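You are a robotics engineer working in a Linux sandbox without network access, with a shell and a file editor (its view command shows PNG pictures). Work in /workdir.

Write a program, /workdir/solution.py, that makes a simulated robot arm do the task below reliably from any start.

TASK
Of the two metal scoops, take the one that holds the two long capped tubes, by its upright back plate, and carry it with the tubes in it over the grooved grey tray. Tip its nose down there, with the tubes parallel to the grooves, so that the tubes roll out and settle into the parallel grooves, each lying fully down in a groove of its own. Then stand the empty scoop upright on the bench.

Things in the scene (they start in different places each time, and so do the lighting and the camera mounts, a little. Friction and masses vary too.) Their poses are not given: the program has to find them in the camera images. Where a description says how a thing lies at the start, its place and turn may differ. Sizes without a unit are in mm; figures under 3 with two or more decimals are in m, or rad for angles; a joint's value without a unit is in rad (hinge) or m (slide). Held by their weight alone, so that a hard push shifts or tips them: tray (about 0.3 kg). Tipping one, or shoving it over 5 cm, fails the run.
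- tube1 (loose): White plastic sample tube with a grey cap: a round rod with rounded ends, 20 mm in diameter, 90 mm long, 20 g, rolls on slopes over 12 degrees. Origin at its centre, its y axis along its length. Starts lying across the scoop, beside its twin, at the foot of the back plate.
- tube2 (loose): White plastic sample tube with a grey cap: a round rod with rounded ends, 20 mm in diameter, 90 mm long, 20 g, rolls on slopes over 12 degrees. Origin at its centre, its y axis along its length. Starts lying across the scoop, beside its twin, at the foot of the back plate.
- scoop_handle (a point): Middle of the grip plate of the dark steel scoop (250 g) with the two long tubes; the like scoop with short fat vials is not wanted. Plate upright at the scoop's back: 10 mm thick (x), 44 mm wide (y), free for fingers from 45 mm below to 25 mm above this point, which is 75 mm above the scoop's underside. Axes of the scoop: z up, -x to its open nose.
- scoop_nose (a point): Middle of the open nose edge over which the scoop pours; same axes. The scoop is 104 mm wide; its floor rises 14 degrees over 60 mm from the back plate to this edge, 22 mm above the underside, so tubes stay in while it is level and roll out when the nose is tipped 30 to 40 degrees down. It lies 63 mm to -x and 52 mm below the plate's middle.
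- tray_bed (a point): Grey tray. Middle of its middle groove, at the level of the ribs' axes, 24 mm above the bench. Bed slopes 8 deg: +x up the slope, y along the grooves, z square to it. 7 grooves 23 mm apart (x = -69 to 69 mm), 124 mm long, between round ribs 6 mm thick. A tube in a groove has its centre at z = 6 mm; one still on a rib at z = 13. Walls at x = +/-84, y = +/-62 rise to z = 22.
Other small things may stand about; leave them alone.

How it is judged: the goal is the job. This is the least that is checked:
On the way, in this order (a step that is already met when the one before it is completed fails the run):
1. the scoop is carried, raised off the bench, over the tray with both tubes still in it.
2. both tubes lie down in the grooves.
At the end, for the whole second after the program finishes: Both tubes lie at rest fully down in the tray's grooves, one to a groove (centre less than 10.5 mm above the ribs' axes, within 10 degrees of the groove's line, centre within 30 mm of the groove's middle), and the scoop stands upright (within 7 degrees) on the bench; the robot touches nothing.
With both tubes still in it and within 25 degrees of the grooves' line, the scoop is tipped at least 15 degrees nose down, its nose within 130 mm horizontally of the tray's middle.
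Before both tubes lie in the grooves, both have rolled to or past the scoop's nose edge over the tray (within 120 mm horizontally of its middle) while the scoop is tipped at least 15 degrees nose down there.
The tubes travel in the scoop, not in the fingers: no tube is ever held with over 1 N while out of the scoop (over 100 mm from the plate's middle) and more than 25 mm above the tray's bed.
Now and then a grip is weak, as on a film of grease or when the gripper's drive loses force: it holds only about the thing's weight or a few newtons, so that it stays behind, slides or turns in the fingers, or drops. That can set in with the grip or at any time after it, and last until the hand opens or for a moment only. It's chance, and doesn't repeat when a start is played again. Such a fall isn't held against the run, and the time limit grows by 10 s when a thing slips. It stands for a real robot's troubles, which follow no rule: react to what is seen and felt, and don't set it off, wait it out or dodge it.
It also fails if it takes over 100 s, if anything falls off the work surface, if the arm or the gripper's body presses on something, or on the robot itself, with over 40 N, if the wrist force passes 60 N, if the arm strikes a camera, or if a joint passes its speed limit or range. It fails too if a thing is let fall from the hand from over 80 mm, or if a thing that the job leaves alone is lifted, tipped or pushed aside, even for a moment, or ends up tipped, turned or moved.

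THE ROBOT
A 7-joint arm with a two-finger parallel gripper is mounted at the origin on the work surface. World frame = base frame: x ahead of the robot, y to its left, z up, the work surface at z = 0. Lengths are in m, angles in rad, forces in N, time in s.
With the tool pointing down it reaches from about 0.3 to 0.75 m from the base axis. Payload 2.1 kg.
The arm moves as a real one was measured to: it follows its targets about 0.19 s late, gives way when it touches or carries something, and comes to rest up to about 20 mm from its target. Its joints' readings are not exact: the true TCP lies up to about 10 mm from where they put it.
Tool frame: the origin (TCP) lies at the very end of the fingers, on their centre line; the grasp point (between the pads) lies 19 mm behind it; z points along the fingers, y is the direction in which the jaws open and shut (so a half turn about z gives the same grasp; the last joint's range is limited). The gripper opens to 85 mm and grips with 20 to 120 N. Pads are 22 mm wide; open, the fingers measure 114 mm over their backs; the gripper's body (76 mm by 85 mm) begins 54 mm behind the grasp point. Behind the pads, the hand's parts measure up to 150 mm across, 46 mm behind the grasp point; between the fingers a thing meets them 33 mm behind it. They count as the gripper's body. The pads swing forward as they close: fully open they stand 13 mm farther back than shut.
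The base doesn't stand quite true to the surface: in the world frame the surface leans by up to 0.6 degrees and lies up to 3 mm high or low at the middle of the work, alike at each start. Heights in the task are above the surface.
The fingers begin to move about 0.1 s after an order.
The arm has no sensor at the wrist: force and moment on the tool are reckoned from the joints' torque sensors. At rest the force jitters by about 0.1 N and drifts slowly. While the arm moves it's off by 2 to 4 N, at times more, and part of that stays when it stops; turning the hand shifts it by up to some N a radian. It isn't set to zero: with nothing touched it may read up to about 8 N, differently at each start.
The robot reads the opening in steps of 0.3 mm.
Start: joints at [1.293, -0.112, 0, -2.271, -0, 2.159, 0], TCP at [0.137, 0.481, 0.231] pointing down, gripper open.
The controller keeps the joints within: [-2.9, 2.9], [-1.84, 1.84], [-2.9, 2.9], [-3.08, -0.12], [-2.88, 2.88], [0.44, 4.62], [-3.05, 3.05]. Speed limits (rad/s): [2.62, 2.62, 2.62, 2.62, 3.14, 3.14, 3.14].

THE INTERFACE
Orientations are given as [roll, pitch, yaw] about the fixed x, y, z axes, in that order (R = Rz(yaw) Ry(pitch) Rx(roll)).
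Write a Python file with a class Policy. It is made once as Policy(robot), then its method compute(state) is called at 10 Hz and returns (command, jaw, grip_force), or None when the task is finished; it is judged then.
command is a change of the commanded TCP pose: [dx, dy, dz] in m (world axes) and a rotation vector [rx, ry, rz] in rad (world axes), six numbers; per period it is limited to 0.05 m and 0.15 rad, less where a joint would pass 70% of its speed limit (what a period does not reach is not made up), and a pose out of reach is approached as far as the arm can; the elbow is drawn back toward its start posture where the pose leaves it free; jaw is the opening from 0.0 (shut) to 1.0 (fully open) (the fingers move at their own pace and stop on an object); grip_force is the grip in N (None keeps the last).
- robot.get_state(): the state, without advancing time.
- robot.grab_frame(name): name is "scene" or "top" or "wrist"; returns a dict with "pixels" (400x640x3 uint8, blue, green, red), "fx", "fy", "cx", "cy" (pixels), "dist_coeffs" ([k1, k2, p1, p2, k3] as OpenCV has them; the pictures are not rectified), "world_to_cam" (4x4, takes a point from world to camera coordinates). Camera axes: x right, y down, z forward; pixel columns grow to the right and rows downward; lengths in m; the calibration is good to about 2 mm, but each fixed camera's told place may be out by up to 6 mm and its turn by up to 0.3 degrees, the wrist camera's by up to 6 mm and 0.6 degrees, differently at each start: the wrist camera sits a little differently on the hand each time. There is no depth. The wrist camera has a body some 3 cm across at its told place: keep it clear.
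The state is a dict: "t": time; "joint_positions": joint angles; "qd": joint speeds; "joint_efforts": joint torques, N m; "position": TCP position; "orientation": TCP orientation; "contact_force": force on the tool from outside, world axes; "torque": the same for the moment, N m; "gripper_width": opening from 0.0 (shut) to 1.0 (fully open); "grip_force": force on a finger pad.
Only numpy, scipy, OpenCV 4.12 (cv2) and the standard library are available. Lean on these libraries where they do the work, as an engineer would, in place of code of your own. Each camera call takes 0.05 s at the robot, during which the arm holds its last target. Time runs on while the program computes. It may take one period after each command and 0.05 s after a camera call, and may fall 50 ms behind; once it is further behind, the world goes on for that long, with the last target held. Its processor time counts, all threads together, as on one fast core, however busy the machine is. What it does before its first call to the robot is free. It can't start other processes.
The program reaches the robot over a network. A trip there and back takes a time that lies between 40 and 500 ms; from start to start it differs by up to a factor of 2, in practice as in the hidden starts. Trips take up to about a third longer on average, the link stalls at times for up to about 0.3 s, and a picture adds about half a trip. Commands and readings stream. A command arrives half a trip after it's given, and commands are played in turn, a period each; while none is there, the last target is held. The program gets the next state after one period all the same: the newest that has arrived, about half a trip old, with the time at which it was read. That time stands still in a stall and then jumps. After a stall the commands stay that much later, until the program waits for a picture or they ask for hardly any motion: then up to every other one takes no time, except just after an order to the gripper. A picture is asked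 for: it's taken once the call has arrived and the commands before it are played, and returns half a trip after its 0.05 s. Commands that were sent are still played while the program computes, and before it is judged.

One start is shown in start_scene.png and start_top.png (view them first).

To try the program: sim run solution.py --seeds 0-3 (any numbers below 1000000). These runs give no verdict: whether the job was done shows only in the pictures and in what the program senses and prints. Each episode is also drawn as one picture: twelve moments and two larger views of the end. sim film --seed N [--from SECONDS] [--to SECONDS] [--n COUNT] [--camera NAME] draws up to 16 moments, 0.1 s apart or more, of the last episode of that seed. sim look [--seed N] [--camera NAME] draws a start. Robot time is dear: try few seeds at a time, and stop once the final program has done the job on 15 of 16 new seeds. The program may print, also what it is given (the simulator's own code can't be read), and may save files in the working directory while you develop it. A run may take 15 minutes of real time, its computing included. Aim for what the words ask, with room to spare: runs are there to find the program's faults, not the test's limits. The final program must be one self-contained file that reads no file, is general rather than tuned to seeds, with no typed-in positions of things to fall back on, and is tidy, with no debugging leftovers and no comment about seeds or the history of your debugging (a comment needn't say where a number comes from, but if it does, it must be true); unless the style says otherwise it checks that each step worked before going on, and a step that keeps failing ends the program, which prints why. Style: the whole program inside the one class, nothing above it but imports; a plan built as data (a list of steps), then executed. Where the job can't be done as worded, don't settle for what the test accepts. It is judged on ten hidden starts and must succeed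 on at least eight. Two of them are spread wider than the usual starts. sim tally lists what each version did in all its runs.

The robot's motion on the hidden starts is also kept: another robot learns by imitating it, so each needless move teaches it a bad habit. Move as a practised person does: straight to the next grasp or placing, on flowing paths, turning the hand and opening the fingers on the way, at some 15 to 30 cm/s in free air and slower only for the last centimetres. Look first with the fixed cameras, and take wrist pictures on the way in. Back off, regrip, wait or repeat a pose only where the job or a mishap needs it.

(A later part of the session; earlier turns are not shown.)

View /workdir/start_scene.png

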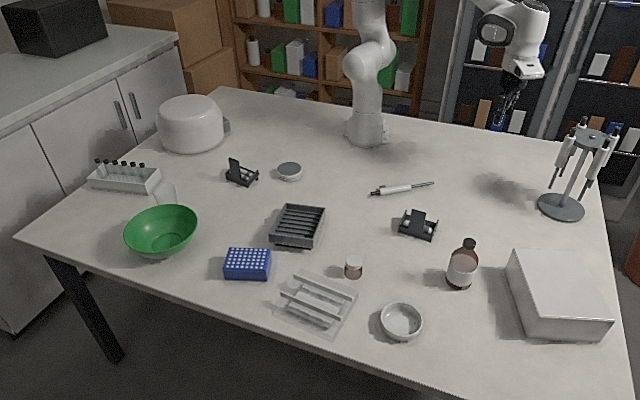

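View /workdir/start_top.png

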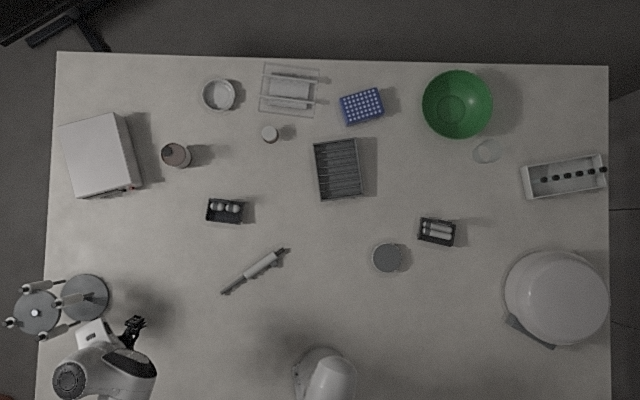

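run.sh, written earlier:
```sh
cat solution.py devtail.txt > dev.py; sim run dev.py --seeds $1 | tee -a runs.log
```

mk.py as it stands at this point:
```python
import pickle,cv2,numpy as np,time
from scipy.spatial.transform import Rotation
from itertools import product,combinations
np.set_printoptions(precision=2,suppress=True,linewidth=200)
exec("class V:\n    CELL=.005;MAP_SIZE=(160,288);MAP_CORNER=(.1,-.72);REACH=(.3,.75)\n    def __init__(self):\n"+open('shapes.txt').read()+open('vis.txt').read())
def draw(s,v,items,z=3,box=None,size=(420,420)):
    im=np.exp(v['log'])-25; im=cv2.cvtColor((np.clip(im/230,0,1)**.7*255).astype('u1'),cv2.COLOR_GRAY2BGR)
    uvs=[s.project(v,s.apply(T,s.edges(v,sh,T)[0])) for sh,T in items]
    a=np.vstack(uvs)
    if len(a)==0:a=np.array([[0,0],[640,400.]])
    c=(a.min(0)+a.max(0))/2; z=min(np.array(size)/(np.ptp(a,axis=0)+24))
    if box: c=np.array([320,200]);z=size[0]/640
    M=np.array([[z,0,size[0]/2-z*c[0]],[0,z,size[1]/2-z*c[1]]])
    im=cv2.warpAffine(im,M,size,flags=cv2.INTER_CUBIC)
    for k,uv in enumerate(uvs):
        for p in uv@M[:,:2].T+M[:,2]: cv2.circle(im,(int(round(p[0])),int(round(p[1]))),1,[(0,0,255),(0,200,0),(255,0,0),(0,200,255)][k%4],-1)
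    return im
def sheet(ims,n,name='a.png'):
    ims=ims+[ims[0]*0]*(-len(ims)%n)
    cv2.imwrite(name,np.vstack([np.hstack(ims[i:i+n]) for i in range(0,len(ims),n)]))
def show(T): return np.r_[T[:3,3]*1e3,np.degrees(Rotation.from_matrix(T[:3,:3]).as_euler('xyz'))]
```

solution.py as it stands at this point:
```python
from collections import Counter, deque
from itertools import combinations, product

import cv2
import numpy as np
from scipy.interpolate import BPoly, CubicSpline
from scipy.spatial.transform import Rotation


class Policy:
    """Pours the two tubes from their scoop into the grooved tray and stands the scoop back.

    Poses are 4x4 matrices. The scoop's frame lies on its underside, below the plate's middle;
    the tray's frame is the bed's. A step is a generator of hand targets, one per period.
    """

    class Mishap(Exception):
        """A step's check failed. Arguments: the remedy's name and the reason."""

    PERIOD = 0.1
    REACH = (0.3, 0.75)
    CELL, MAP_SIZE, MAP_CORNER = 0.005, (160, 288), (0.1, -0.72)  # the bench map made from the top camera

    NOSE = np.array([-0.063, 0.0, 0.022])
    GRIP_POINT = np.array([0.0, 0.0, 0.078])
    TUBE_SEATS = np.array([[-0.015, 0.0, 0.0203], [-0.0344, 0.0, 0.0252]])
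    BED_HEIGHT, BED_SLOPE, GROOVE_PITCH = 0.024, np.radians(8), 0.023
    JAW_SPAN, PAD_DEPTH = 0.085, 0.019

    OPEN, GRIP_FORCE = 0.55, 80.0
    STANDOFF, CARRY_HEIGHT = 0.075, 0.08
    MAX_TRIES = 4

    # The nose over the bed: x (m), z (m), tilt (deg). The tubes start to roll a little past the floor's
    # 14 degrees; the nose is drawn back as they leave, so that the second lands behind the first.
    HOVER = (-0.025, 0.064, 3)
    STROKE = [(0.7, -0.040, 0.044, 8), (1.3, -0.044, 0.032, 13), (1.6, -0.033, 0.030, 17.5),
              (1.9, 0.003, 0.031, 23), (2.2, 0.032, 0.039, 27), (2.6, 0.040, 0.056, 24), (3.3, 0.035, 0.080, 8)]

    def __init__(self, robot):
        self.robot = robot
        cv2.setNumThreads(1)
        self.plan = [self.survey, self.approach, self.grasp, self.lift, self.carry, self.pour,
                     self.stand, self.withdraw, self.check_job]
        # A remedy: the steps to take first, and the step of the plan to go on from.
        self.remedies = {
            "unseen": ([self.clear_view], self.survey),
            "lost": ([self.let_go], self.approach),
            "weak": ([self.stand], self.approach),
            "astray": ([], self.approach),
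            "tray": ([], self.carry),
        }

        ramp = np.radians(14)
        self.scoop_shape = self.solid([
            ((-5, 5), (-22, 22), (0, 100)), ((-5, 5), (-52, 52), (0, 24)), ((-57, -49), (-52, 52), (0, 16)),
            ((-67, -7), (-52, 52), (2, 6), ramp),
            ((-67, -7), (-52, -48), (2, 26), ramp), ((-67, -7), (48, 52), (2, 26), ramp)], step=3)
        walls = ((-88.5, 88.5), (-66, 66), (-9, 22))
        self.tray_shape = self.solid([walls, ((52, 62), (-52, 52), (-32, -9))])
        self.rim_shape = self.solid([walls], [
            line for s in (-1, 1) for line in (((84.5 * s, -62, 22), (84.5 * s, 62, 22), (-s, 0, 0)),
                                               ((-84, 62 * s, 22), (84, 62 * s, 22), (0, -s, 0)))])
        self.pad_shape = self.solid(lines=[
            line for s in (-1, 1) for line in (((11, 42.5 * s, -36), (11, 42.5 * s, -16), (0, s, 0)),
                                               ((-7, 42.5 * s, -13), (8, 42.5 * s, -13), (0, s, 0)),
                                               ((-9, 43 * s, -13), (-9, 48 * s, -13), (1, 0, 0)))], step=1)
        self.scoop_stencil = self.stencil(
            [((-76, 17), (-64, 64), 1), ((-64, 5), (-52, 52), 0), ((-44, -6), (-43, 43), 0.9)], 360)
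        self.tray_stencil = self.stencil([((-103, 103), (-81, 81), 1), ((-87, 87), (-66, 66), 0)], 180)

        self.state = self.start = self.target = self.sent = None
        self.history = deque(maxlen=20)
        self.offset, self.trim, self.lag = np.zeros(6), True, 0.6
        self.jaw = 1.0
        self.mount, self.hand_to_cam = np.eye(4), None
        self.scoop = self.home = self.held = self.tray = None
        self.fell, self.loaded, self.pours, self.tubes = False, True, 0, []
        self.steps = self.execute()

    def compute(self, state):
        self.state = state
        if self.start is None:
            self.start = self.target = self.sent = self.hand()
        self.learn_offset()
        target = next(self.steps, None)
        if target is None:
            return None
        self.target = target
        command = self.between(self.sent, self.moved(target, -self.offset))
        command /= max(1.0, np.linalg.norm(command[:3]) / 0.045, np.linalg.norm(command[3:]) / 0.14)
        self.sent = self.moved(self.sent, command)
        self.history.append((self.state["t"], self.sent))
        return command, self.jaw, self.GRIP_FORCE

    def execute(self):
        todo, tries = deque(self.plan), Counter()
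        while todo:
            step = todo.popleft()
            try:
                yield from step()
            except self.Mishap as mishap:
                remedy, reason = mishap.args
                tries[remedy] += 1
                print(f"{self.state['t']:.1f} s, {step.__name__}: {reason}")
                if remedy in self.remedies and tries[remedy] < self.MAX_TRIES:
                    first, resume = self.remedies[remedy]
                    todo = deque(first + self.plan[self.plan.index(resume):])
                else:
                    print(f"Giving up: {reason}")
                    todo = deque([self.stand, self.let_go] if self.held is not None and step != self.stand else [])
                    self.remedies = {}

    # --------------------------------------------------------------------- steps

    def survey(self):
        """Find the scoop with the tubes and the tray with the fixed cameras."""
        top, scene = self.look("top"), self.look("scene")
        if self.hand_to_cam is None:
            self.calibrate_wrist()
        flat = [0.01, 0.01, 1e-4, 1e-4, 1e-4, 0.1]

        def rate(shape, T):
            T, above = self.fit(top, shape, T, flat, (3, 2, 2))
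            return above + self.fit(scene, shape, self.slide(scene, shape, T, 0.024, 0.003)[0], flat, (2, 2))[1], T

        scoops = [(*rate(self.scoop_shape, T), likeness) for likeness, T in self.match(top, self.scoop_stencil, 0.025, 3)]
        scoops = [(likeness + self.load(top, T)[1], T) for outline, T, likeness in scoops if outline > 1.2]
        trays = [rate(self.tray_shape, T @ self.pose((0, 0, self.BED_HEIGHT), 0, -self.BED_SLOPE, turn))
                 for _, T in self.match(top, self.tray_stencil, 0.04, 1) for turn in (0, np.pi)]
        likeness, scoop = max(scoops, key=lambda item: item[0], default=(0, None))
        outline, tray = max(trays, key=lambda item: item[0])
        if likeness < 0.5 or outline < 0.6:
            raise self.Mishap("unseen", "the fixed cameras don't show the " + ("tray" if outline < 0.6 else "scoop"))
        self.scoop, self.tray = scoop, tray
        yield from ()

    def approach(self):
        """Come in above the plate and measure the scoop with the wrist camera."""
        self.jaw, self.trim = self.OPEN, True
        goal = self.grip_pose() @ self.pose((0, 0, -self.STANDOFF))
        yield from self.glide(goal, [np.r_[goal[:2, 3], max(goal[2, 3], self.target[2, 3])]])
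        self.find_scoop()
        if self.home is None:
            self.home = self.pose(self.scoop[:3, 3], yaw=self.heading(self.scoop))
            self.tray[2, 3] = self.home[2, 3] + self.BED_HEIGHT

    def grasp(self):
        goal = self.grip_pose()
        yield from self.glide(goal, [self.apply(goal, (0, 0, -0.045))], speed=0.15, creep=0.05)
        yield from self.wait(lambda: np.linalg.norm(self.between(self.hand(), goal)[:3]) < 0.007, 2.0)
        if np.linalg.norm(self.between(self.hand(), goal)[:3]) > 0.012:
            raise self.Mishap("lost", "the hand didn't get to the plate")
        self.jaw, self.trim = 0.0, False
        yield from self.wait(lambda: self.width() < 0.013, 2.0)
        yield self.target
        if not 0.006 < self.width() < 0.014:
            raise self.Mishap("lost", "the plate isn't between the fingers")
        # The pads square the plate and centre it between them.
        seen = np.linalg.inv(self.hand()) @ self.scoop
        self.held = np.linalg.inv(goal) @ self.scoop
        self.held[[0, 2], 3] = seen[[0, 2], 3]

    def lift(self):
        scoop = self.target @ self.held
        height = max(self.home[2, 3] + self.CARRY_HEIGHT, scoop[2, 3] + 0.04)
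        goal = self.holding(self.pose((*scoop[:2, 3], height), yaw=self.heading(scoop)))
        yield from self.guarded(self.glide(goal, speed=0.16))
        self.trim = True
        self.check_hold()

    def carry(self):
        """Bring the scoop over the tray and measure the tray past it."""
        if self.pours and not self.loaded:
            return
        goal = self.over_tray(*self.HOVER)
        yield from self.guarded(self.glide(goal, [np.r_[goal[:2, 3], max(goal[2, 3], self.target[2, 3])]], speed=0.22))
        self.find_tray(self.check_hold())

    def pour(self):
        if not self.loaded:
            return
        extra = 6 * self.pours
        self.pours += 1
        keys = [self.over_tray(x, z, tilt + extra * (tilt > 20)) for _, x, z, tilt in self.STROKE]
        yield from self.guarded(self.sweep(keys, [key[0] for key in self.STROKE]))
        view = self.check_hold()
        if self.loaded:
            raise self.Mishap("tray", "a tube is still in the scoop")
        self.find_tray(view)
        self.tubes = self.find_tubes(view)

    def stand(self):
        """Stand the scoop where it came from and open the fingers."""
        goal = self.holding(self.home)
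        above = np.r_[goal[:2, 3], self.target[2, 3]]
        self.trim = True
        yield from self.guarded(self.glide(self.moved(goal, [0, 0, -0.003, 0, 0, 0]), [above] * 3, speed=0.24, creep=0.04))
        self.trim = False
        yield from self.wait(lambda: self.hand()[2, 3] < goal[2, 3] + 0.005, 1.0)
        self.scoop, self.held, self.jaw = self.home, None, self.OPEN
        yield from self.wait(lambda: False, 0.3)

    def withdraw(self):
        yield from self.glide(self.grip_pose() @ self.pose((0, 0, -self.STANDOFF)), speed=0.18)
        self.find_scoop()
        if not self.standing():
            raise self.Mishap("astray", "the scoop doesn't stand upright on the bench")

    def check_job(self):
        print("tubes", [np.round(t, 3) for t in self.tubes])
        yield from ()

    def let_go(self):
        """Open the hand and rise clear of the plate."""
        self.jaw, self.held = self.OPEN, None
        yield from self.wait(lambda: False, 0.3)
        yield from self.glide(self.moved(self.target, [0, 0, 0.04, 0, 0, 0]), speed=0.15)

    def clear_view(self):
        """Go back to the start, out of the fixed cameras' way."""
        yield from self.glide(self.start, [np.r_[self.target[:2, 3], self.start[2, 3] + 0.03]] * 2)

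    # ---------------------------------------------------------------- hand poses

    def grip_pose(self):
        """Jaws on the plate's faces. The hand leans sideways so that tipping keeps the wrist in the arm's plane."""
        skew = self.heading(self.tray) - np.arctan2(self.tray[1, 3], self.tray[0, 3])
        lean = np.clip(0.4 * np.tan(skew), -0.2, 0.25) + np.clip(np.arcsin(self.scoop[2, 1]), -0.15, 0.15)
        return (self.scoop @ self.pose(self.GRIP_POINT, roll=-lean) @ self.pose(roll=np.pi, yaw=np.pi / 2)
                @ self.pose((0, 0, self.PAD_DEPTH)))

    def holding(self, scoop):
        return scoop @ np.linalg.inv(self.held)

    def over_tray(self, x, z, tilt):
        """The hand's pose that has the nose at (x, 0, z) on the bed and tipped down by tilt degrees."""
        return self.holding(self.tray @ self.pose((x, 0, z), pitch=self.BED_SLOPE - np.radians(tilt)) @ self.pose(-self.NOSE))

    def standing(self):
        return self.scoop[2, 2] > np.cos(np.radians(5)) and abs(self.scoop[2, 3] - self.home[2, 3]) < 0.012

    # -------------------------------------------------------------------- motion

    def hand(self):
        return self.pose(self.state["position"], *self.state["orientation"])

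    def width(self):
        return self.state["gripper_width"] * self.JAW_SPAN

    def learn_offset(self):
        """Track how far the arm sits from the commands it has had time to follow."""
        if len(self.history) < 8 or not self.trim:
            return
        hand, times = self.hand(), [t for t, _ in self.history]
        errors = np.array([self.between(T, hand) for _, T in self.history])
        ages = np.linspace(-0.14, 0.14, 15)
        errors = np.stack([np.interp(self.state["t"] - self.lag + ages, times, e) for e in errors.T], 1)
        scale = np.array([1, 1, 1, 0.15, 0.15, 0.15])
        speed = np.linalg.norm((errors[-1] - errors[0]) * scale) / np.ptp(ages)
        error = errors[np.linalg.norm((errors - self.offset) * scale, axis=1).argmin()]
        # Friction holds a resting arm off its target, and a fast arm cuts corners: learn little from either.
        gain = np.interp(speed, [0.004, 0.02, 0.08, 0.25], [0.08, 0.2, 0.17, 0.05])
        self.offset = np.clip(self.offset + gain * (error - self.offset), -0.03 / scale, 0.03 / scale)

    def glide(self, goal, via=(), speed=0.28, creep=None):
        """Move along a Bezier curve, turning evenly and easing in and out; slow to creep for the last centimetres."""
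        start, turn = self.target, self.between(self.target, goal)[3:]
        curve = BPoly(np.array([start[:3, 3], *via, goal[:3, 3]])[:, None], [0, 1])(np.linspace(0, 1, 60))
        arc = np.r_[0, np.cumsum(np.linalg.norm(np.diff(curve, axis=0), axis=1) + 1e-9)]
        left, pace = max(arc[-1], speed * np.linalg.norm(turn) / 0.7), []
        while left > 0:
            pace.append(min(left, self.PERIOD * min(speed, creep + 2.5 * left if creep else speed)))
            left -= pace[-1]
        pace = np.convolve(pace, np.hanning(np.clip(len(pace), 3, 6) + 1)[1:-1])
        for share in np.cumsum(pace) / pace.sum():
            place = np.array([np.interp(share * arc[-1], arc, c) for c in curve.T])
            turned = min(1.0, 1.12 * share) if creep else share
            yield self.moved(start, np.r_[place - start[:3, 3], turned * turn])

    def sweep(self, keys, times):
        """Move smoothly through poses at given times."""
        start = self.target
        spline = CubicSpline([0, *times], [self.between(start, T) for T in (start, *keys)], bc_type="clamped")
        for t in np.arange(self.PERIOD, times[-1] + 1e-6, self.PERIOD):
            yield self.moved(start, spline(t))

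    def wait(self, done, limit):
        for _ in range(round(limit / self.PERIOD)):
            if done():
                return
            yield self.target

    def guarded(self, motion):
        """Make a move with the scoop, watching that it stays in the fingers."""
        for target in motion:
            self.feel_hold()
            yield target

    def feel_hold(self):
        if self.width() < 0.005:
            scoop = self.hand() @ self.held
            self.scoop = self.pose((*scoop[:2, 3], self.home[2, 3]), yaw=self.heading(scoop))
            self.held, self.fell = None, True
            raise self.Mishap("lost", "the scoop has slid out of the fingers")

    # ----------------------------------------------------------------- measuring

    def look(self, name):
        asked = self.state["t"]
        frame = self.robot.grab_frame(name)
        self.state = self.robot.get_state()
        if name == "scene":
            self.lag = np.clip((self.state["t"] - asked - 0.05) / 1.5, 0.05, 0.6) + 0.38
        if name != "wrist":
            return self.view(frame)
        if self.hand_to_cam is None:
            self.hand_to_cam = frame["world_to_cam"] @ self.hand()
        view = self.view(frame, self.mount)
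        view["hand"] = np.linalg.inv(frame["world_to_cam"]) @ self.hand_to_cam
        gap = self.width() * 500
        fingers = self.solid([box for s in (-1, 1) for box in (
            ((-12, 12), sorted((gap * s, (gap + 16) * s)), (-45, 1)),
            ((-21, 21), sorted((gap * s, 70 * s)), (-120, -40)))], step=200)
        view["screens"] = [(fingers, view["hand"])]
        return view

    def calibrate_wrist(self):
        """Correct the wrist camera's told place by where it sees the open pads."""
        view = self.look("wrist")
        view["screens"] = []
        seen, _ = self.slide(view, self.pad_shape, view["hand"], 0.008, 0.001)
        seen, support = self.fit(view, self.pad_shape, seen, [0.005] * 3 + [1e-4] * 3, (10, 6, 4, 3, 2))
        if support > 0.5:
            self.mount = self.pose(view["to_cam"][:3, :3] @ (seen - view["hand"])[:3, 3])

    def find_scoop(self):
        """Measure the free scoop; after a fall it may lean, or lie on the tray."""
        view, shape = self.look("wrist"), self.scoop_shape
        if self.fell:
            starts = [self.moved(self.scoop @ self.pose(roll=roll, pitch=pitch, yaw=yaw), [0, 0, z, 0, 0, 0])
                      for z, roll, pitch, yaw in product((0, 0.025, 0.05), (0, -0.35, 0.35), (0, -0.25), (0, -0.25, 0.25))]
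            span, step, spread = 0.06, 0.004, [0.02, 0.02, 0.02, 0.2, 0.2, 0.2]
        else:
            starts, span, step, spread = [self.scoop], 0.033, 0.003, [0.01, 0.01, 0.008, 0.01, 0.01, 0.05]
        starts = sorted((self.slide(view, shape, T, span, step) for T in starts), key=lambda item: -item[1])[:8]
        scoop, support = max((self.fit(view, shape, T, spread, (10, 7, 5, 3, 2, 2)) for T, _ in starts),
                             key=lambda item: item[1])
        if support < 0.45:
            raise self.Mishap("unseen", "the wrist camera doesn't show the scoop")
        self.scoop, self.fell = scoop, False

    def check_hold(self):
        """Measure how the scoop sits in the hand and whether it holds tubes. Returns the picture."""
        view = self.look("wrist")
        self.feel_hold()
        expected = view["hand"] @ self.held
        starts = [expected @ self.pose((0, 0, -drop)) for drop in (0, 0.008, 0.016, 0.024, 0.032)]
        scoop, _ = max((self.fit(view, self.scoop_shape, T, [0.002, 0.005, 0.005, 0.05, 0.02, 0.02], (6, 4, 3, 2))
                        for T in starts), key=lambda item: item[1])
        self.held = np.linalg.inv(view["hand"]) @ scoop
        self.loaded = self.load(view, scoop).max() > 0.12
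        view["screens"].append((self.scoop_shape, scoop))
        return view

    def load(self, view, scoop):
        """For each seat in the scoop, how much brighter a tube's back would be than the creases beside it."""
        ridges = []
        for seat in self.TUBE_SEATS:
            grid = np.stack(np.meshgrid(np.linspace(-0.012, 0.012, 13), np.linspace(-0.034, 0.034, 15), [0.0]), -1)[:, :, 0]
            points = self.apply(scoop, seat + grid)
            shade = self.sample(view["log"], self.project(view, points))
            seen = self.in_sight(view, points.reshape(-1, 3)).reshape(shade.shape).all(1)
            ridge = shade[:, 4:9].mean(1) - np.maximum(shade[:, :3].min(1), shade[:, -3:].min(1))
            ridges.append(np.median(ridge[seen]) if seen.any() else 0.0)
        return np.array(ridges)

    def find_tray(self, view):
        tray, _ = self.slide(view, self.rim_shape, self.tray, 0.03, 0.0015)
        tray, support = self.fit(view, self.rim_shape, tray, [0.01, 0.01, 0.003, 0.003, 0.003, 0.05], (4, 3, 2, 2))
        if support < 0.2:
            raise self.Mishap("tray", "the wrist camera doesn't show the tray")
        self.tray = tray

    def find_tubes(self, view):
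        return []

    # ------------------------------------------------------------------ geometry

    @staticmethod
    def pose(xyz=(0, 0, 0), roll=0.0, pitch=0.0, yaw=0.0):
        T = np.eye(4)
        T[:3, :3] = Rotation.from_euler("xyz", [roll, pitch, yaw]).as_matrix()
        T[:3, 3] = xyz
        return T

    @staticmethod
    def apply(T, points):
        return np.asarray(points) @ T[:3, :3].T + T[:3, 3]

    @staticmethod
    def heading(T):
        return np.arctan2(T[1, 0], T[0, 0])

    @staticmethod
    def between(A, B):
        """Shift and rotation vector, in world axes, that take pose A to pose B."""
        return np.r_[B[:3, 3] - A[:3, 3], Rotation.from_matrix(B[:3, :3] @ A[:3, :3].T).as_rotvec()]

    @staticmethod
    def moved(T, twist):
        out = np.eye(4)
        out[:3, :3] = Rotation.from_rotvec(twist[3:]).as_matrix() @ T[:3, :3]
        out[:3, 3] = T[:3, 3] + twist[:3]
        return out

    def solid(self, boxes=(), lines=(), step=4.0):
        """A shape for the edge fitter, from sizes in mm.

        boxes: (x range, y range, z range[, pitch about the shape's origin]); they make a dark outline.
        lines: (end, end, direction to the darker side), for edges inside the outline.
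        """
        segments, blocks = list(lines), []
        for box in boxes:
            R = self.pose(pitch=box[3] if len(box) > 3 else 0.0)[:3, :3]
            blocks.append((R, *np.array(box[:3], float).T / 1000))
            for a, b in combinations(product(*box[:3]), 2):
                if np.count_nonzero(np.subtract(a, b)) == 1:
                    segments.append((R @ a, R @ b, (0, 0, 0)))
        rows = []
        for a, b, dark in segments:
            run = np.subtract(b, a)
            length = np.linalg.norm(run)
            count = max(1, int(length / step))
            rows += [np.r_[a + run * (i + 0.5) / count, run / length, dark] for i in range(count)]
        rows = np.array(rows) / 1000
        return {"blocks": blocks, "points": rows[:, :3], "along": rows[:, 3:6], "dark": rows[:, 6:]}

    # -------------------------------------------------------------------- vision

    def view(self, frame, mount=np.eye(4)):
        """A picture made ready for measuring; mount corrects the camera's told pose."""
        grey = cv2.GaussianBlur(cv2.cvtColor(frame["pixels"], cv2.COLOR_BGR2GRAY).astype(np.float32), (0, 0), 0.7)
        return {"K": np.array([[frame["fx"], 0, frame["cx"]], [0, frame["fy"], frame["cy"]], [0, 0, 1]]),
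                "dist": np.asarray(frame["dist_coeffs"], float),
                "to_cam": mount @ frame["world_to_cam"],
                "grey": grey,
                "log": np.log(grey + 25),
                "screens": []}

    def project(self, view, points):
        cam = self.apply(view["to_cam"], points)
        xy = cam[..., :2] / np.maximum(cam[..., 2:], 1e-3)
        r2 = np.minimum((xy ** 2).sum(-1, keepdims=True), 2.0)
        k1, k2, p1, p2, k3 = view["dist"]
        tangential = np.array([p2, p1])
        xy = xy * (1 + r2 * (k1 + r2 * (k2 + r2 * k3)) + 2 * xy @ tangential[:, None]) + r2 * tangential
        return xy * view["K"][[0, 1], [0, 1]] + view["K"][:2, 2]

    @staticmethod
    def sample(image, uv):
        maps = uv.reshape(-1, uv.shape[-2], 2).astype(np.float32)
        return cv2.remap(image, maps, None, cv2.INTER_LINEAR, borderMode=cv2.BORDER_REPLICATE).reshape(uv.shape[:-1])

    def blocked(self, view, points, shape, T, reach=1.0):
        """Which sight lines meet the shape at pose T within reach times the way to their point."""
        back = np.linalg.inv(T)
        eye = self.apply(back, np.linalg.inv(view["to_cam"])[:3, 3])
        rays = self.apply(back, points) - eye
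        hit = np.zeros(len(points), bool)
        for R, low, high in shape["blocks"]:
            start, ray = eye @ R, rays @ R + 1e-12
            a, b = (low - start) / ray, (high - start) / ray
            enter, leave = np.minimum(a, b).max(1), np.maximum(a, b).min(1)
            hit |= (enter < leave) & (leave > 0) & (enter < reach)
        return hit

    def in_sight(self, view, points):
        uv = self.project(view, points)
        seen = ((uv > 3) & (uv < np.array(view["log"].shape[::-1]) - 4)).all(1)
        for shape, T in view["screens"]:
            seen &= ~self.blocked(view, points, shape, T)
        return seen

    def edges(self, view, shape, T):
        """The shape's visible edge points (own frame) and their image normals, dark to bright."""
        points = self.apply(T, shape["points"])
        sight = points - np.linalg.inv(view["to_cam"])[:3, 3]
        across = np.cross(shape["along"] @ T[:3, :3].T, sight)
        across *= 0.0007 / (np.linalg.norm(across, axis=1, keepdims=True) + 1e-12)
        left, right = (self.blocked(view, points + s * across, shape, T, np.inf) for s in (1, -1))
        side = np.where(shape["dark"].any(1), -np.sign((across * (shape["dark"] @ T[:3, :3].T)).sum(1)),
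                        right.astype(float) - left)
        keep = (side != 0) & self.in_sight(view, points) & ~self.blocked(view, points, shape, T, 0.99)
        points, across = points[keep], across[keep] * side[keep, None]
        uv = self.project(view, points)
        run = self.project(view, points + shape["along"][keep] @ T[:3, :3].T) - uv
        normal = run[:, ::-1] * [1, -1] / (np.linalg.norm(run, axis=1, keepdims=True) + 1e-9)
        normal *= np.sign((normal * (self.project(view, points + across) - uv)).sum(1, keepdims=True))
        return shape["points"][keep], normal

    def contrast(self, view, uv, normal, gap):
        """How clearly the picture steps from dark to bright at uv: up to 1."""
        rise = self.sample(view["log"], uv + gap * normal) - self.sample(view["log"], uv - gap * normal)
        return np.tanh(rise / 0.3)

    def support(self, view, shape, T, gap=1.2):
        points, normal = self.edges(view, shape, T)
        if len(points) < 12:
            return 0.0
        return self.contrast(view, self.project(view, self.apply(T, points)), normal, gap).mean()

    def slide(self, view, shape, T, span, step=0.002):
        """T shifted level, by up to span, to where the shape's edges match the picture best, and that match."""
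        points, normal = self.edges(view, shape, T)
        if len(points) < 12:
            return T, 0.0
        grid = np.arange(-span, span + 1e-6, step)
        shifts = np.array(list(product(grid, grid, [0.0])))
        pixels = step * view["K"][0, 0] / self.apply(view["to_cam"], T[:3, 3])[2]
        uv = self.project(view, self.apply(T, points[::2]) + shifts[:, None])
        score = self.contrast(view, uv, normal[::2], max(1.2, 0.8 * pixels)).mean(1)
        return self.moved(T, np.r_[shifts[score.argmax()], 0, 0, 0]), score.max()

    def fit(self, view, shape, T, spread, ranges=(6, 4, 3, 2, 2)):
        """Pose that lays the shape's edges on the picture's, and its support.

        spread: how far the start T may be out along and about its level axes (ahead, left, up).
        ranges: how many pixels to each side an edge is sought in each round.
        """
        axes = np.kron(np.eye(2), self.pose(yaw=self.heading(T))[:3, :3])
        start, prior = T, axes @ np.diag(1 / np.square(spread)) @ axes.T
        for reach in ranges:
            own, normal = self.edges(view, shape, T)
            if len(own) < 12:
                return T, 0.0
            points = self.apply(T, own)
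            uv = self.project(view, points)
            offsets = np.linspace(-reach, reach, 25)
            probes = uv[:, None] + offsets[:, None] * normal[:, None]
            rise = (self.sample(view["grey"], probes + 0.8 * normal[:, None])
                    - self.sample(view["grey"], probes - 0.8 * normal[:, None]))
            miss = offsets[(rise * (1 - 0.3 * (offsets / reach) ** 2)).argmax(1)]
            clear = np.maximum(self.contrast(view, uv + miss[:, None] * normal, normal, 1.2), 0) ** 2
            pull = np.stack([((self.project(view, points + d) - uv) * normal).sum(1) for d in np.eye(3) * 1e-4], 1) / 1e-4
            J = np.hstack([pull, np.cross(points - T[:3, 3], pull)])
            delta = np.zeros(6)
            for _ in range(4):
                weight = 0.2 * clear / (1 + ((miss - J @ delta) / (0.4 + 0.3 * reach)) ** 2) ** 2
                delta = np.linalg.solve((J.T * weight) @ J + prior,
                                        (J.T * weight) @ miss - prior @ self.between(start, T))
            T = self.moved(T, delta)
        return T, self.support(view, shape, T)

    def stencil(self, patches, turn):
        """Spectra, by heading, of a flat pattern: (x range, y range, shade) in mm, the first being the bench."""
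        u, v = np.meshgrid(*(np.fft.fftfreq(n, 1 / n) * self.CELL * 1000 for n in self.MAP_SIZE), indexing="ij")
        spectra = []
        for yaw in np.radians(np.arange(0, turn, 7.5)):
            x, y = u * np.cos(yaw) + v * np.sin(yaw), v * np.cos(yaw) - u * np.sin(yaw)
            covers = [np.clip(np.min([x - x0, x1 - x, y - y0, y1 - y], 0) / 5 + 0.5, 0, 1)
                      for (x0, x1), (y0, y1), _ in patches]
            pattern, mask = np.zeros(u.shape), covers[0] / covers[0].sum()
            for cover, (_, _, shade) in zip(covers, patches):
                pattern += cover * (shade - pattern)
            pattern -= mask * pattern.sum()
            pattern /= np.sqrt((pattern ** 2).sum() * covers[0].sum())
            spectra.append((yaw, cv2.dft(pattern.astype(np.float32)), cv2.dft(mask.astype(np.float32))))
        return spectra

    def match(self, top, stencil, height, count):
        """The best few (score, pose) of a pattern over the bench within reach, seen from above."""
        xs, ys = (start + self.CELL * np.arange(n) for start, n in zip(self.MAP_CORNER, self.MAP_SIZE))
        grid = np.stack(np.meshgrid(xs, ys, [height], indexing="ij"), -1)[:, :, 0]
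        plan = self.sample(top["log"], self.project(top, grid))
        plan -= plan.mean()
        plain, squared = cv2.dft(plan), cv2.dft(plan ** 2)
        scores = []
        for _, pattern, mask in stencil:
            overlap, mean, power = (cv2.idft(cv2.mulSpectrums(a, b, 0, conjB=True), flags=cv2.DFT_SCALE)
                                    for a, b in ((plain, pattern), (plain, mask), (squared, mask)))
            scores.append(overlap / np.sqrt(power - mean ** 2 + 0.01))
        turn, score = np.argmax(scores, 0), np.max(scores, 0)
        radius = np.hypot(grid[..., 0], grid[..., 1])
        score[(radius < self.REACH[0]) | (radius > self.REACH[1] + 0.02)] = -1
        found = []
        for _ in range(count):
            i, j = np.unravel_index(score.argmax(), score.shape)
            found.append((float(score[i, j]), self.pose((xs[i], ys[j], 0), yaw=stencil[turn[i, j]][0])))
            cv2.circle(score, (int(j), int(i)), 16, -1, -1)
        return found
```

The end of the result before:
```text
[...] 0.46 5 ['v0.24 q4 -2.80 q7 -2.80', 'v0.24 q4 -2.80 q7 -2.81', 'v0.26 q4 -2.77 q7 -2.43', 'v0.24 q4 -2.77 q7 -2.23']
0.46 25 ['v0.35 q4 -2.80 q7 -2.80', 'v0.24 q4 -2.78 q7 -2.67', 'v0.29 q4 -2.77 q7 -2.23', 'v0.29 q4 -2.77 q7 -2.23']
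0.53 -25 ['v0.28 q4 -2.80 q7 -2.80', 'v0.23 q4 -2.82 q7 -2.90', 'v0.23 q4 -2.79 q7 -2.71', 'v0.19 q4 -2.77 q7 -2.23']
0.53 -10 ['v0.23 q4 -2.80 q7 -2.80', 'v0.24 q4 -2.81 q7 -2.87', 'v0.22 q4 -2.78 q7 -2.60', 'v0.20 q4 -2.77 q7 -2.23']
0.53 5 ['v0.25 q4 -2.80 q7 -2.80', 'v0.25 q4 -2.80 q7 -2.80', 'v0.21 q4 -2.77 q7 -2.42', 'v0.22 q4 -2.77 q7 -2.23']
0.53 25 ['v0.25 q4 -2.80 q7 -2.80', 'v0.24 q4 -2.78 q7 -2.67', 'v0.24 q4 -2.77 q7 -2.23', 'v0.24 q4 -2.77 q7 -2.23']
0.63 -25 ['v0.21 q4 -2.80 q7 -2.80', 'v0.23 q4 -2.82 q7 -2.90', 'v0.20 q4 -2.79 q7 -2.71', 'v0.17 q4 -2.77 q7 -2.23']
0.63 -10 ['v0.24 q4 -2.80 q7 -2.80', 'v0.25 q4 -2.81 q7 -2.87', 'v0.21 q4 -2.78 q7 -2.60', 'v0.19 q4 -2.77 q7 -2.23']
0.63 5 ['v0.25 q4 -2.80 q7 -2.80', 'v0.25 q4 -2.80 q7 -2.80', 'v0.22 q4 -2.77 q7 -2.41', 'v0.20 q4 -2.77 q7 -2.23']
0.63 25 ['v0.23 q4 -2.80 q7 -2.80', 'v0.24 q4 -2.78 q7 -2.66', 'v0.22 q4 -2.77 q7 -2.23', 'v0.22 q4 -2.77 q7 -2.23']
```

```bash
cd /workdir; python3 - <<'E'
s=open('vis.txt').read()
a=s.index('    def solid(');b=s.index('    # -------------------------------------------------------------------- vision')
s=s[:a]+'''    def solid(self, boxes=(), lines=(), step=4.0, doubt=-1.0):
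        """A shape for the edge fitter, from sizes in mm.

        boxes: (x range, y range, z range[, pitch about the shape's origin]); they make a dark outline.
        lines: (end, end, direction to the side that is usually darker), for edges inside the outline.
        doubt: what an edge counts for when shadow or glare has swapped its dark and bright sides.
        """
        segments, blocks = list(lines), []
        for box in boxes:
            R = self.pose(pitch=box[3] if len(box) > 3 else 0.0)[:3, :3]
            blocks.append((R, *np.array(box[:3], float).T / 1000))
            for a, b in combinations(product(*box[:3]), 2):
                if np.count_nonzero(np.subtract(a, b)) == 1:
                    segments.append((R @ a, R @ b, (0, 0, 0)))
        rows = []
        for a, b, dark in segments:
            run = np.subtract(b, a)
            length = np.linalg.norm(run)
            count = max(1, int(length / step))
            rows += [np.r_[a + run * (i + 0.5) / count, run / length, dark] for i in range(count)]
        rows = np.array(rows) / 1000
        return {"blocks": blocks, "points": rows[:, :3], "along": rows[:, 3:6], "dark": rows[:, 6:], "doubt": doubt}

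'''+s[b:]
s=s.replace("def contrast(self, view, uv, normal, gap):","def contrast(self, view, shape, uv, normal, gap):").replace("self.contrast(view, ","self.contrast(view, shape, ")
s=s.replace("return np.tanh(rise / 0.3)","rise = np.tanh(rise / 0.2)\n        return np.where(rise > 0, rise, -shape[\"doubt\"] * rise)")
s=s.replace('''            miss = offsets[''','''            rise = np.maximum(rise, -shape["doubt"] * rise)
            miss = offsets[''').replace('''np.maximum(rise, -shape["doubt"] * rise)''','''np.where(rise > 0, rise, -shape["doubt"] * rise)''')
open('vis.txt','w').write(s)
s=open('shapes.txt').read()
a=s.index('        self.pad_shape')
s='''        ramp = np.radians(14)
        scoop = [((-5, 5), (-22, 22), (0, 100)), ((-5, 5), (-52, 52), (0, 24)), ((-54, -46), (-52, 52), (0, 16)),
                 ((-66.5, -7), (-52, 52), (2, 6), ramp),
                 ((-67, -7), (-52, -48), (2, 26), ramp), ((-67, -7), (48, 52), (2, 26), ramp)]
        wall_tops = [((-6, 48 * s, 28), (-58, 48 * s, 41), (0, -s, 0)) for s in (-1, 1)]
        tube_sides = [((-44.4, -34, 25.2), (-44.4, 34, 25.2), (-1, 0, 0)), ((-5.2, -34, 20.3), (-5.2, 34, 20.3), (1, 0, 0))]
        self.scoop_outline = self.solid(scoop, step=3)
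        self.empty_shape = self.solid(scoop, wall_tops, step=3, doubt=0.4)
        self.loaded_shape = self.solid(scoop, wall_tops + tube_sides, step=3, doubt=0.4)
        walls = ((-88.5, 88.5), (-66, 66), (-9, 22))
        self.tray_outline = self.solid([walls, ((52, 62), (-52, 52), (-32, -9))])
        self.rim_shape = self.solid([walls], [
            line for s in (-1, 1) for line in (((84.5 * s, -62, 22), (84.5 * s, 62, 22), (-s, 0, 0)),
                                               ((-84, 62 * s, 22), (84, 62 * s, 22), (0, -s, 0)))], doubt=0.5)
'''+s[a:]
open('shapes.txt','w').write(s)
s=open('body.txt').read()
s=s.replace("rate(self.scoop_shape","rate(self.scoop_outline").replace("rate(self.tray_shape","rate(self.tray_outline")
s=s.replace('self.look("wrist"), self.scoop_shape','self.look("wrist"), self.scoop_shape()').replace("view, self.scoop_shape, T","view, self.scoop_shape(), T").replace("(self.scoop_shape, scoop)","(self.scoop_outline, scoop)")
s=s.replace("    def calibrate_wrist","    def scoop_shape(self):\n        return self.loaded_shape if self.loaded else self.empty_shape\n\n    def calibrate_wrist")
a=s.index('        """Jaws on the');b=s.index('        return (self.scoop @ self.pose(self.GRIP')
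s=s[:a]+'''        """Jaws on the plate's faces. The hand leans sideways, which keeps the wrist from straightening as it tips."""
        lean = self.LEAN + np.clip(np.arcsin(self.scoop[2, 1]), -0.4, 0.05)
'''+s[b:]
s=s.replace("self.grip_pose() @ self.pose((0, 0, -self.STANDOFF))","self.grip_pose() @ self.pose(self.STANDOFF)")
s=s.replace("[self.apply(goal, (0, 0, -0.045))]","[self.apply(goal, (0, 0, -0.035))]")
s=s.replace("""        self.find_scoop()
        if self.home is None:
""","""        surveyed = self.scoop
        self.find_scoop()
        if self.home is None:
            # The top camera is out by much the same at the tray as at the scoop.
            self.tray[:2, 3] += 0.7 * (self.scoop - surveyed)[:2, 3]
""")
s=s.replace("self.rim_shape, self.tray, 0.03, 0.0015","self.rim_shape, self.tray, 0.018, 0.001")
s=s.replace("(0, 0.008, 0.016, 0.024, 0.032)","(0,)")
open('body.txt','w').write(s)
s=open('head.txt').read()
s=s.replace("    STANDOFF, CARRY_HEIGHT = 0.075, 0.08","    LEAN = np.radians(18)\n    STANDOFF = (0.02, 0.0, -0.075)\n    CARRY_HEIGHT = 0.08").replace("[0.0, 0.0, 0.078]","[0.0, 0.0, 0.081]")
a=s.index('    HOVER');b=s.index('\n    def __init__')
s=s[:a]+'''    HOVER = (-0.030, 0.066, 3)
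    STROKE = [(0.7, -0.048, 0.043, 8), (1.3, -0.052, 0.029, 12.5), (1.5, -0.050, 0.028, 17), (1.7, -0.020, 0.029, 20.5),
              (1.9, 0.030, 0.039, 22.5), (2.1, 0.048, 0.048, 24), (2.5, 0.040, 0.062, 21), (3.2, 0.020, 0.085, 3)]
'''+s[b:]
open('head.txt','w').write(s)
E
cat head.txt shapes.txt body.txt vis.txt > solution.py; sh run.sh 5-8 | grep -v -e drawn -e load; python3 an.py n 5 6 7 8;  for s in 5 6 7 8; do python3 an.py t $s | grep -E "pour/g" | awk 'NR>12 && NR%2==0' | cut -c1-130; done
```

View /workdir/a.png

```text
seed 5: ran (19.69 s, 0.28 s of it while the program computed)
  peaks (forces smoothed over 0.04 s; joint_speed as a share of its limit): {'wrist_N': 4.82, 'joint_speed': 0.24}
  printed:
    tubes []
    LOG 88844
seed 6: ran (20.56 s, 0.28 s of it while the program computed)
  peaks (forces smoothed over 0.04 s; joint_speed as a share of its limit): {'wrist_N': 4.85, 'joint_speed': 0.28}
  printed:
    tubes []
    LOG 13376
seed 7: ran (23.66 s, 0.33 s of it while the program computed)
  peaks (forces smoothed over 0.04 s; joint_speed as a share of its limit): {'wrist_N': 4.02, 'joint_speed': 0.3}
  printed:
    tubes []
    LOG 58740
seed 8: ran (19.21 s, 0.36 s of it while the program computed)
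  peaks (forces smoothed over 0.04 s; joint_speed as a share of its limit): {'wrist_N': 4.49, 'joint_speed': 0.32}
  printed:
    tubes []
    LOG 90260
4 run
seed 5 lag 0.6633333333333333
  approach/glide loaded_shape 0.88 [482.88 209.57   6.71   0.07  -0.46 -21.54] inhand [   9.93   20.19  128.84 -161.96    1.34   88.88]
  lift/guarded loaded_shape 0.92 [485.19 214.65  74.57   1.87   0.46 -21.77] inhand [  23.28   -0.65   59.67 -161.15   -0.9    89.97]
  carry/guarded loaded_shape 0.73 [602.27  62.55  75.28   0.2   -1.96  -7.66] inhand [  22.95   -0.66   58.52 -161.29   -1.02   90.08]
  carry/guarded rim_shape 0.52 [587.54  65.07  30.74  -0.    -8.    -7.26] inhand [  37.45  -17.83   99.78 -161.41    4.83   91.63]
  pour/guarded loaded_shape 0.62 [657.73  52.62 104.1    0.64  -6.88  -7.97] inhand [  23.59   -0.52   59.52 -160.44   -1.12   90.3 ]
  pour/guarded rim_shape 0.58 [588.12  68.18  30.77  -0.    -8.    -7.23] inhand [  50.29  -80.87  116.91 -160.99    0.18   89.97]
  withdraw/glide empty_shape 0.85 [483.55 202.03   6.1   -0.13   0.55 -20.4 ] inhand [   3.64   -6.69  134.86 -162.72   -1.33   88.12]
seed 6 lag 0.7133333333333334
  approach/glide loaded_shape 0.89 [537.78 307.39   9.1   -0.05  -0.94  11.97] inhand [   4.84   26.63  132.21 -162.6     2.41   87.37]
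  lift/guarded loaded_shape 0.79 [542.04 309.98  63.04  -0.76  -0.1   12.69] inhand [  22.81   -0.85   60.14 -162.95   -0.73   89.44]
  carry/guarded loaded_shape 0.58 [636.76  32.42  84.6   -0.09  -2.86  -4.92] inhand [  22.41   -0.92   58.43 -162.54   -0.31   89.64]
  carry/guarded rim_shape 0.63 [621.25  36.31  34.47  -0.    -8.    -3.8 ] inhand [  39.58  -19.54  104.55 -162.33    4.92   90.14]
  pour/guarded loaded_shape 0.65 [688.12  28.65 106.5   -1.39  -6.56  -4.03] inhand [  22.77   -0.96   61.04 -163.58   -0.31   89.08]
  pour/guarded rim_shape 0.57 [617.89  38.84  34.04  -0.    -7.99  -3.78] inhand [  46.02  -80.25  119.86 -162.17    1.12   89.29]
  withdraw/glide empty_shape 0.71 [531.6  306.96   7.61   0.     0.09  11.41] inhand [   5.71   -6.81  133.81 -162.55   -1.06   91.43]
seed 7 lag 0.8021999999999999
  approach/glide loaded_shape 0.84 [ 514.48 -336.84    2.46    0.43    0.04   -3.37] inhand [   0.47   17.51  146.27 -161.56    0.06   89.91]
  lift/guarded loaded_shape 0.93 [ 526.25 -339.75   72.86   -0.86   -1.04   -3.11] inhand [  21.62   -1.02   60.22 -163.07   -0.17   89.56]
  carry/guarded loaded_shape 0.72 [651.19 -28.55  75.99  -0.66  -2.75  -7.54] inhand [  21.55   -1.49   61.21 -163.59   -0.4    89.25]
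  carry/guarded rim_shape 0.63 [637.99 -20.08  26.45  -0.    -8.    -8.78] inhand [  42.01  -18.64  105.78 -162.95    4.26   91.97]
  pour/guarded loaded_shape 0.54 [703.28 -35.38 102.42  -1.18  -6.85  -9.76] inhand [  21.19   -0.98   61.57 -164.11   -0.26   89.45]
  pour/guarded rim_shape 0.67 [639.26 -13.83  27.47  -0.    -7.99  -8.58] inhand [  49.88  -76.74  121.71 -162.79    1.18   88.66]
  withdraw/glide empty_shape 0.73 [ 508.87 -329.71    2.03    0.01    0.09   -2.94] inhand [  11.88  -20.07  128.45 -163.21   -1.48   91.17]
seed 8 lag 0.6744666666666668
  approach/glide loaded_shape 0.95 [588.74 182.27   6.73   0.06  -0.58  -6.97] inhand [   9.66   11.51  132.08 -162.07    1.39   88.22]
  lift/guarded loaded_shape 0.89 [592.96 185.98  61.61   0.05  -0.38  -6.8 ] inhand [  24.12   -1.08   56.57 -162.41   -0.29   89.95]
  carry/guarded loaded_shape 0.80 [482.58  10.78  73.85  -0.98  -1.23   7.63] inhand [  23.79   -1.14   56.83 -163.22   -0.3    89.89]
  carry/guarded rim_shape 0.51 [460.29  16.14  31.92  -0.    -8.     9.74] inhand [  44.27  -23.64   93.67 -162.06    6.78   89.97]
  pour/guarded loaded_shape 0.76 [532.4   24.2  104.04  -0.56  -7.51   8.84] inhand [  23.77   -1.26   57.55 -163.62   -0.37   89.74]
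  pour/guarded rim_shape 0.62 [458.3   18.09  28.92   0.01  -8.     9.36] inhand [  47.39  -85.09  117.44 -162.99    0.26   89.39]
  withdraw/glide empty_shape 0.75 [588.63 178.44   6.17  -0.01   0.13  -7.08] inhand [  -1.23  -10.74  128.97 -162.49   -1.11   90.79]
79 11.16 pour/guarded [-43.3  -1.4  32.1  -0.3   1.    1.4] [ -0.7  -0.  -13. ] [ 0.3 -0.6 -4.8] w8.9 g78 
81 11.34 pour/guarded [-45.2  -0.9  28.7  -0.3   0.2   1.1] [  0.2   0.1 -14. ] [ 0.9 -0.6 -5.1] w8.9 g78 
83 11.53 pour/guarded [-45.   -0.2  26.9  -0.4  -1.8   0.9] [  0.9   0.2 -14.3] [ 0.9 -0.3 -5.3] w8.9 g78 
85 11.76 pour/guarded [-44.4  -0.6  25.9  -0.8  -6.5   0.9] [  2.5   0.2 -14.1] [-1.6 -0.1 -6. ] w8.9 g78 
87 11.93 pour/guarded [-38.7  -0.2  27.4  -0.6 -10.    0.7] [  3.5   0.2 -14.1] [-3.4  0.  -7.2] w8.9 g78 
89 12.16 pour/guarded [ -8.4  -0.2  39.5   0.2 -13.   -0.2] [  3.2   0.1 -13.1] [-2.5 -0.6 -6.2] w8.9 g81 
91 12.36 pour/guarded [ 29.    1.1  54.    0.7 -16.   -1. ] [  1.6   0.2 -10.2] [-1.9 -0.4 -5.2] w8.9 g84 
93 12.53 pour/guarded [ 38.    2.   58.    0.9 -16.8  -1.1] [ -1.8   0.8 -10.3] [-2.1 -0.2 -6. ] w8.9 g84 
95 12.76 pour/guarded [ 35.7   1.8  59.6   0.9 -15.7  -1. ] [ -3.2   1.2 -11. ] [-2.5 -0.4 -6. ] w8.9 g84 
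97 12.94 pour/guarded [ 26.4   0.1  66.1   0.6 -11.5  -1. ] [ -4.8   1.  -11.1] [-1.4 -0.3 -5.5] w8.9 g84 
  pour/guarded rim_shape 0.58 [588.1  68.2  30.8  -0.   -8.   -7.2] inhand [  50.3  -80.9  116.9 -161.     0.2   90. ]
82 11.84 pour/guarded [-46.1  -3.2  35.5  -0.    1.    1.5] [  2.2   0.1 -11.4] [-1.1  1.7 -3.3] w8.9 g80 
84 12.04 pour/guarded [-48.4  -3.2  30.2  -0.1  -0.    1.3] [  2.4  -0.1 -12.1] [-1.4  2.1 -3.3] w8.9 g80 
86 12.22 pour/guarded [-48.1  -3.   26.8  -0.2  -1.7   1. ] [  2.7  -0.4 -12.9] [-1.4  1.3 -3.6] w8.9 g80 
88 12.45 pour/guarded [-46.9  -2.5  24.1  -0.4  -5.9   0.8] [  3.6  -0.7 -13.4] [-1.2  1.1 -2.9] w8.9 g80 
90 12.64 pour/guarded [-43.3  -1.5  24.8  -0.3  -9.8   0.6] [  4.6  -0.9 -13.8] [-1.4  0.3 -3.9] w8.9 g80 
92 12.84 pour/guarded [-27.6   0.3  30.9   0.3 -12.    0.2] [  4.6  -0.8 -13.5] [-2.5  1.2 -6. ] w8.9 g80 
94 13.01 pour/guarded [  7.1   2.4  45.3   0.8 -15.   -0.4] [  4.2  -0.5 -11.8] [-0.9  2.  -3.6] w8.9 g84 
96 13.25 pour/guarded [ 37.6   2.8  56.1   0.9 -17.4  -0.8] [  0.5   0.1 -10. ] [ 0.6  1.2 -3.7] w8.9 g84 
98 13.44 pour/guarded [ 38.2   2.7  57.9   0.9 -17.1  -1. ] [ -1.4   0.5 -10.7] [-0.   1.3 -4.5] w8.9 g84 
100 13.62 pour/guarded [ 30.3   2.2  61.3   0.6 -14.2  -1.2] [ -2.9   0.6 -11.8] [-0.   0.5 -4.3] w8.9 g84 
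  pour/guarded rim_shape 0.57 [617.9  38.8  34.   -0.   -8.   -3.8] inhand [  46.   -80.2  119.9 -162.2    1.1   89.3]
104 14.82 pour/guarded [-41.9   4.1  37.9  -0.4   1.7  -0.4] [  0.    1.3 -13.8] [ 0.2 -2.  -3.3] w8.9 g80 
106 15.00 pour/guarded [-45.2   3.4  33.1  -0.3   0.9  -0.4] [  1.2   1.6 -14.4] [ 0.5 -2.3 -3.5] w8.9 g80 
108 15.21 pour/guarded [-45.1   1.8  29.5  -0.4  -0.3  -0.3] [  1.8   1.4 -14.7] [ 1.  -2.1 -3.5] w8.9 g80 
110 15.39 pour/guarded [-43.7  -0.2  27.3  -0.8  -3.   -0.1] [  2.7   1.1 -14.4] [ 1.  -2.5 -3.3] w8.9 g80 
112 15.57 pour/guarded [-42.4  -2.   26.9  -1.2  -7.2   0.2] [  4.5   0.4 -14. ] [-0.9 -1.3 -3. ] w8.9 g80 
114 15.80 pour/guarded [-29.9  -1.5  30.4  -0.6 -11.1   0.1] [  4.7   0.3 -13.7] [-1.9 -0.3 -4.3] w8.9 g80 
116 16.00 pour/guarded [  1.9  -1.3  44.7  -0.3 -13.9  -0.3] [  4.5   0.2 -12.3] [-0.1 -0.5 -2. ] w8.9 g83 
118 16.22 pour/guarded [ 35.2   2.1  57.    0.1 -16.6  -0.9] [  1.5   1.  -10.6] [-0.3 -0.2 -2.6] w8.9 g85 
120 16.41 pour/guarded [ 39.4   3.3  59.3   0.4 -16.9  -1. ] [ -0.6   2.  -10.6] [-0.6 -0.2 -2.8] w8.9 g85 
122 16.61 pour/guarded [ 33.4   0.4  61.9   0.1 -14.7  -1.2] [ -1.8   1.8 -11.2] [-0.7 -0.3 -3.3] w8.9 g85 
  pour/guarded rim_shape 0.67 [639.3 -13.8  27.5  -0.   -8.   -8.6] inhand [  49.9  -76.7  121.7 -162.8    1.2   88.7]
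80 11.55 pour/guarded [-52.5  -1.9  42.4   0.6   1.6   1.7] [  0.3   1.  -11.8] [ 1.8 -0.1 -1.6] w8.9 g79 
82 11.72 pour/guarded [-52.6  -1.5  39.    0.5   0.6   1.6] [ -0.2   0.9 -11.9] [ 2.  -0.2 -1.2] w8.9 g79 
84 11.94 pour/guarded [-53.2  -1.6  33.8   0.3  -1.    1.3] [ -0.5   0.7 -11.5] [ 1.8 -0.5 -1. ] w8.9 g79 
86 12.16 pour/guarded [-51.6  -2.1  28.3  -0.1  -4.    1.1] [ -0.2   0.6 -11.7] [ 1.1 -0.8 -1.2] w8.9 g79 
88 12.31 pour/guarded [-50.1  -2.3  26.3  -0.2  -7.3   1. ] [  0.5   0.5 -12.1] [ 1.  -0.5 -1.2] w8.9 g79 
90 12.56 pour/guarded [-31.9  -0.2  30.5   0.1 -11.8   0.3] [  0.5   0.5 -12. ] [-0.8 -1.  -2.3] w8.9 g79 
92 12.72 pour/guarded [  4.2  -0.4  43.4  -0.1 -14.6   0.4] [  0.1   0.5 -10.5] [ 1.4 -0.8 -1.1] w8.9 g83 
94 12.94 pour/guarded [ 38.9   2.1  53.6   0.2 -17.   -0.2] [-2.4  0.5 -7.9] [ 1.4  0.8 -1.6] w8.9 g84 
96 13.14 pour/guarded [ 42.8   5.6  55.3   0.9 -17.1  -1.1] [-4.1  1.3 -8.5] [ 0.8  0.3 -2.2] w8.9 g84 
98 13.34 pour/guarded [ 37.2   4.6  56.5   1.3 -14.5  -1.6] [ -4.8   1.7 -10.2] [ 1.6  0.2 -2.4] w8.9 g83 
  pour/guarded rim_shape 0.62 [458.3  18.1  28.9   0.   -8.    9.4] inhand [  47.4  -85.1  117.4 -163.     0.3   89.4]
```

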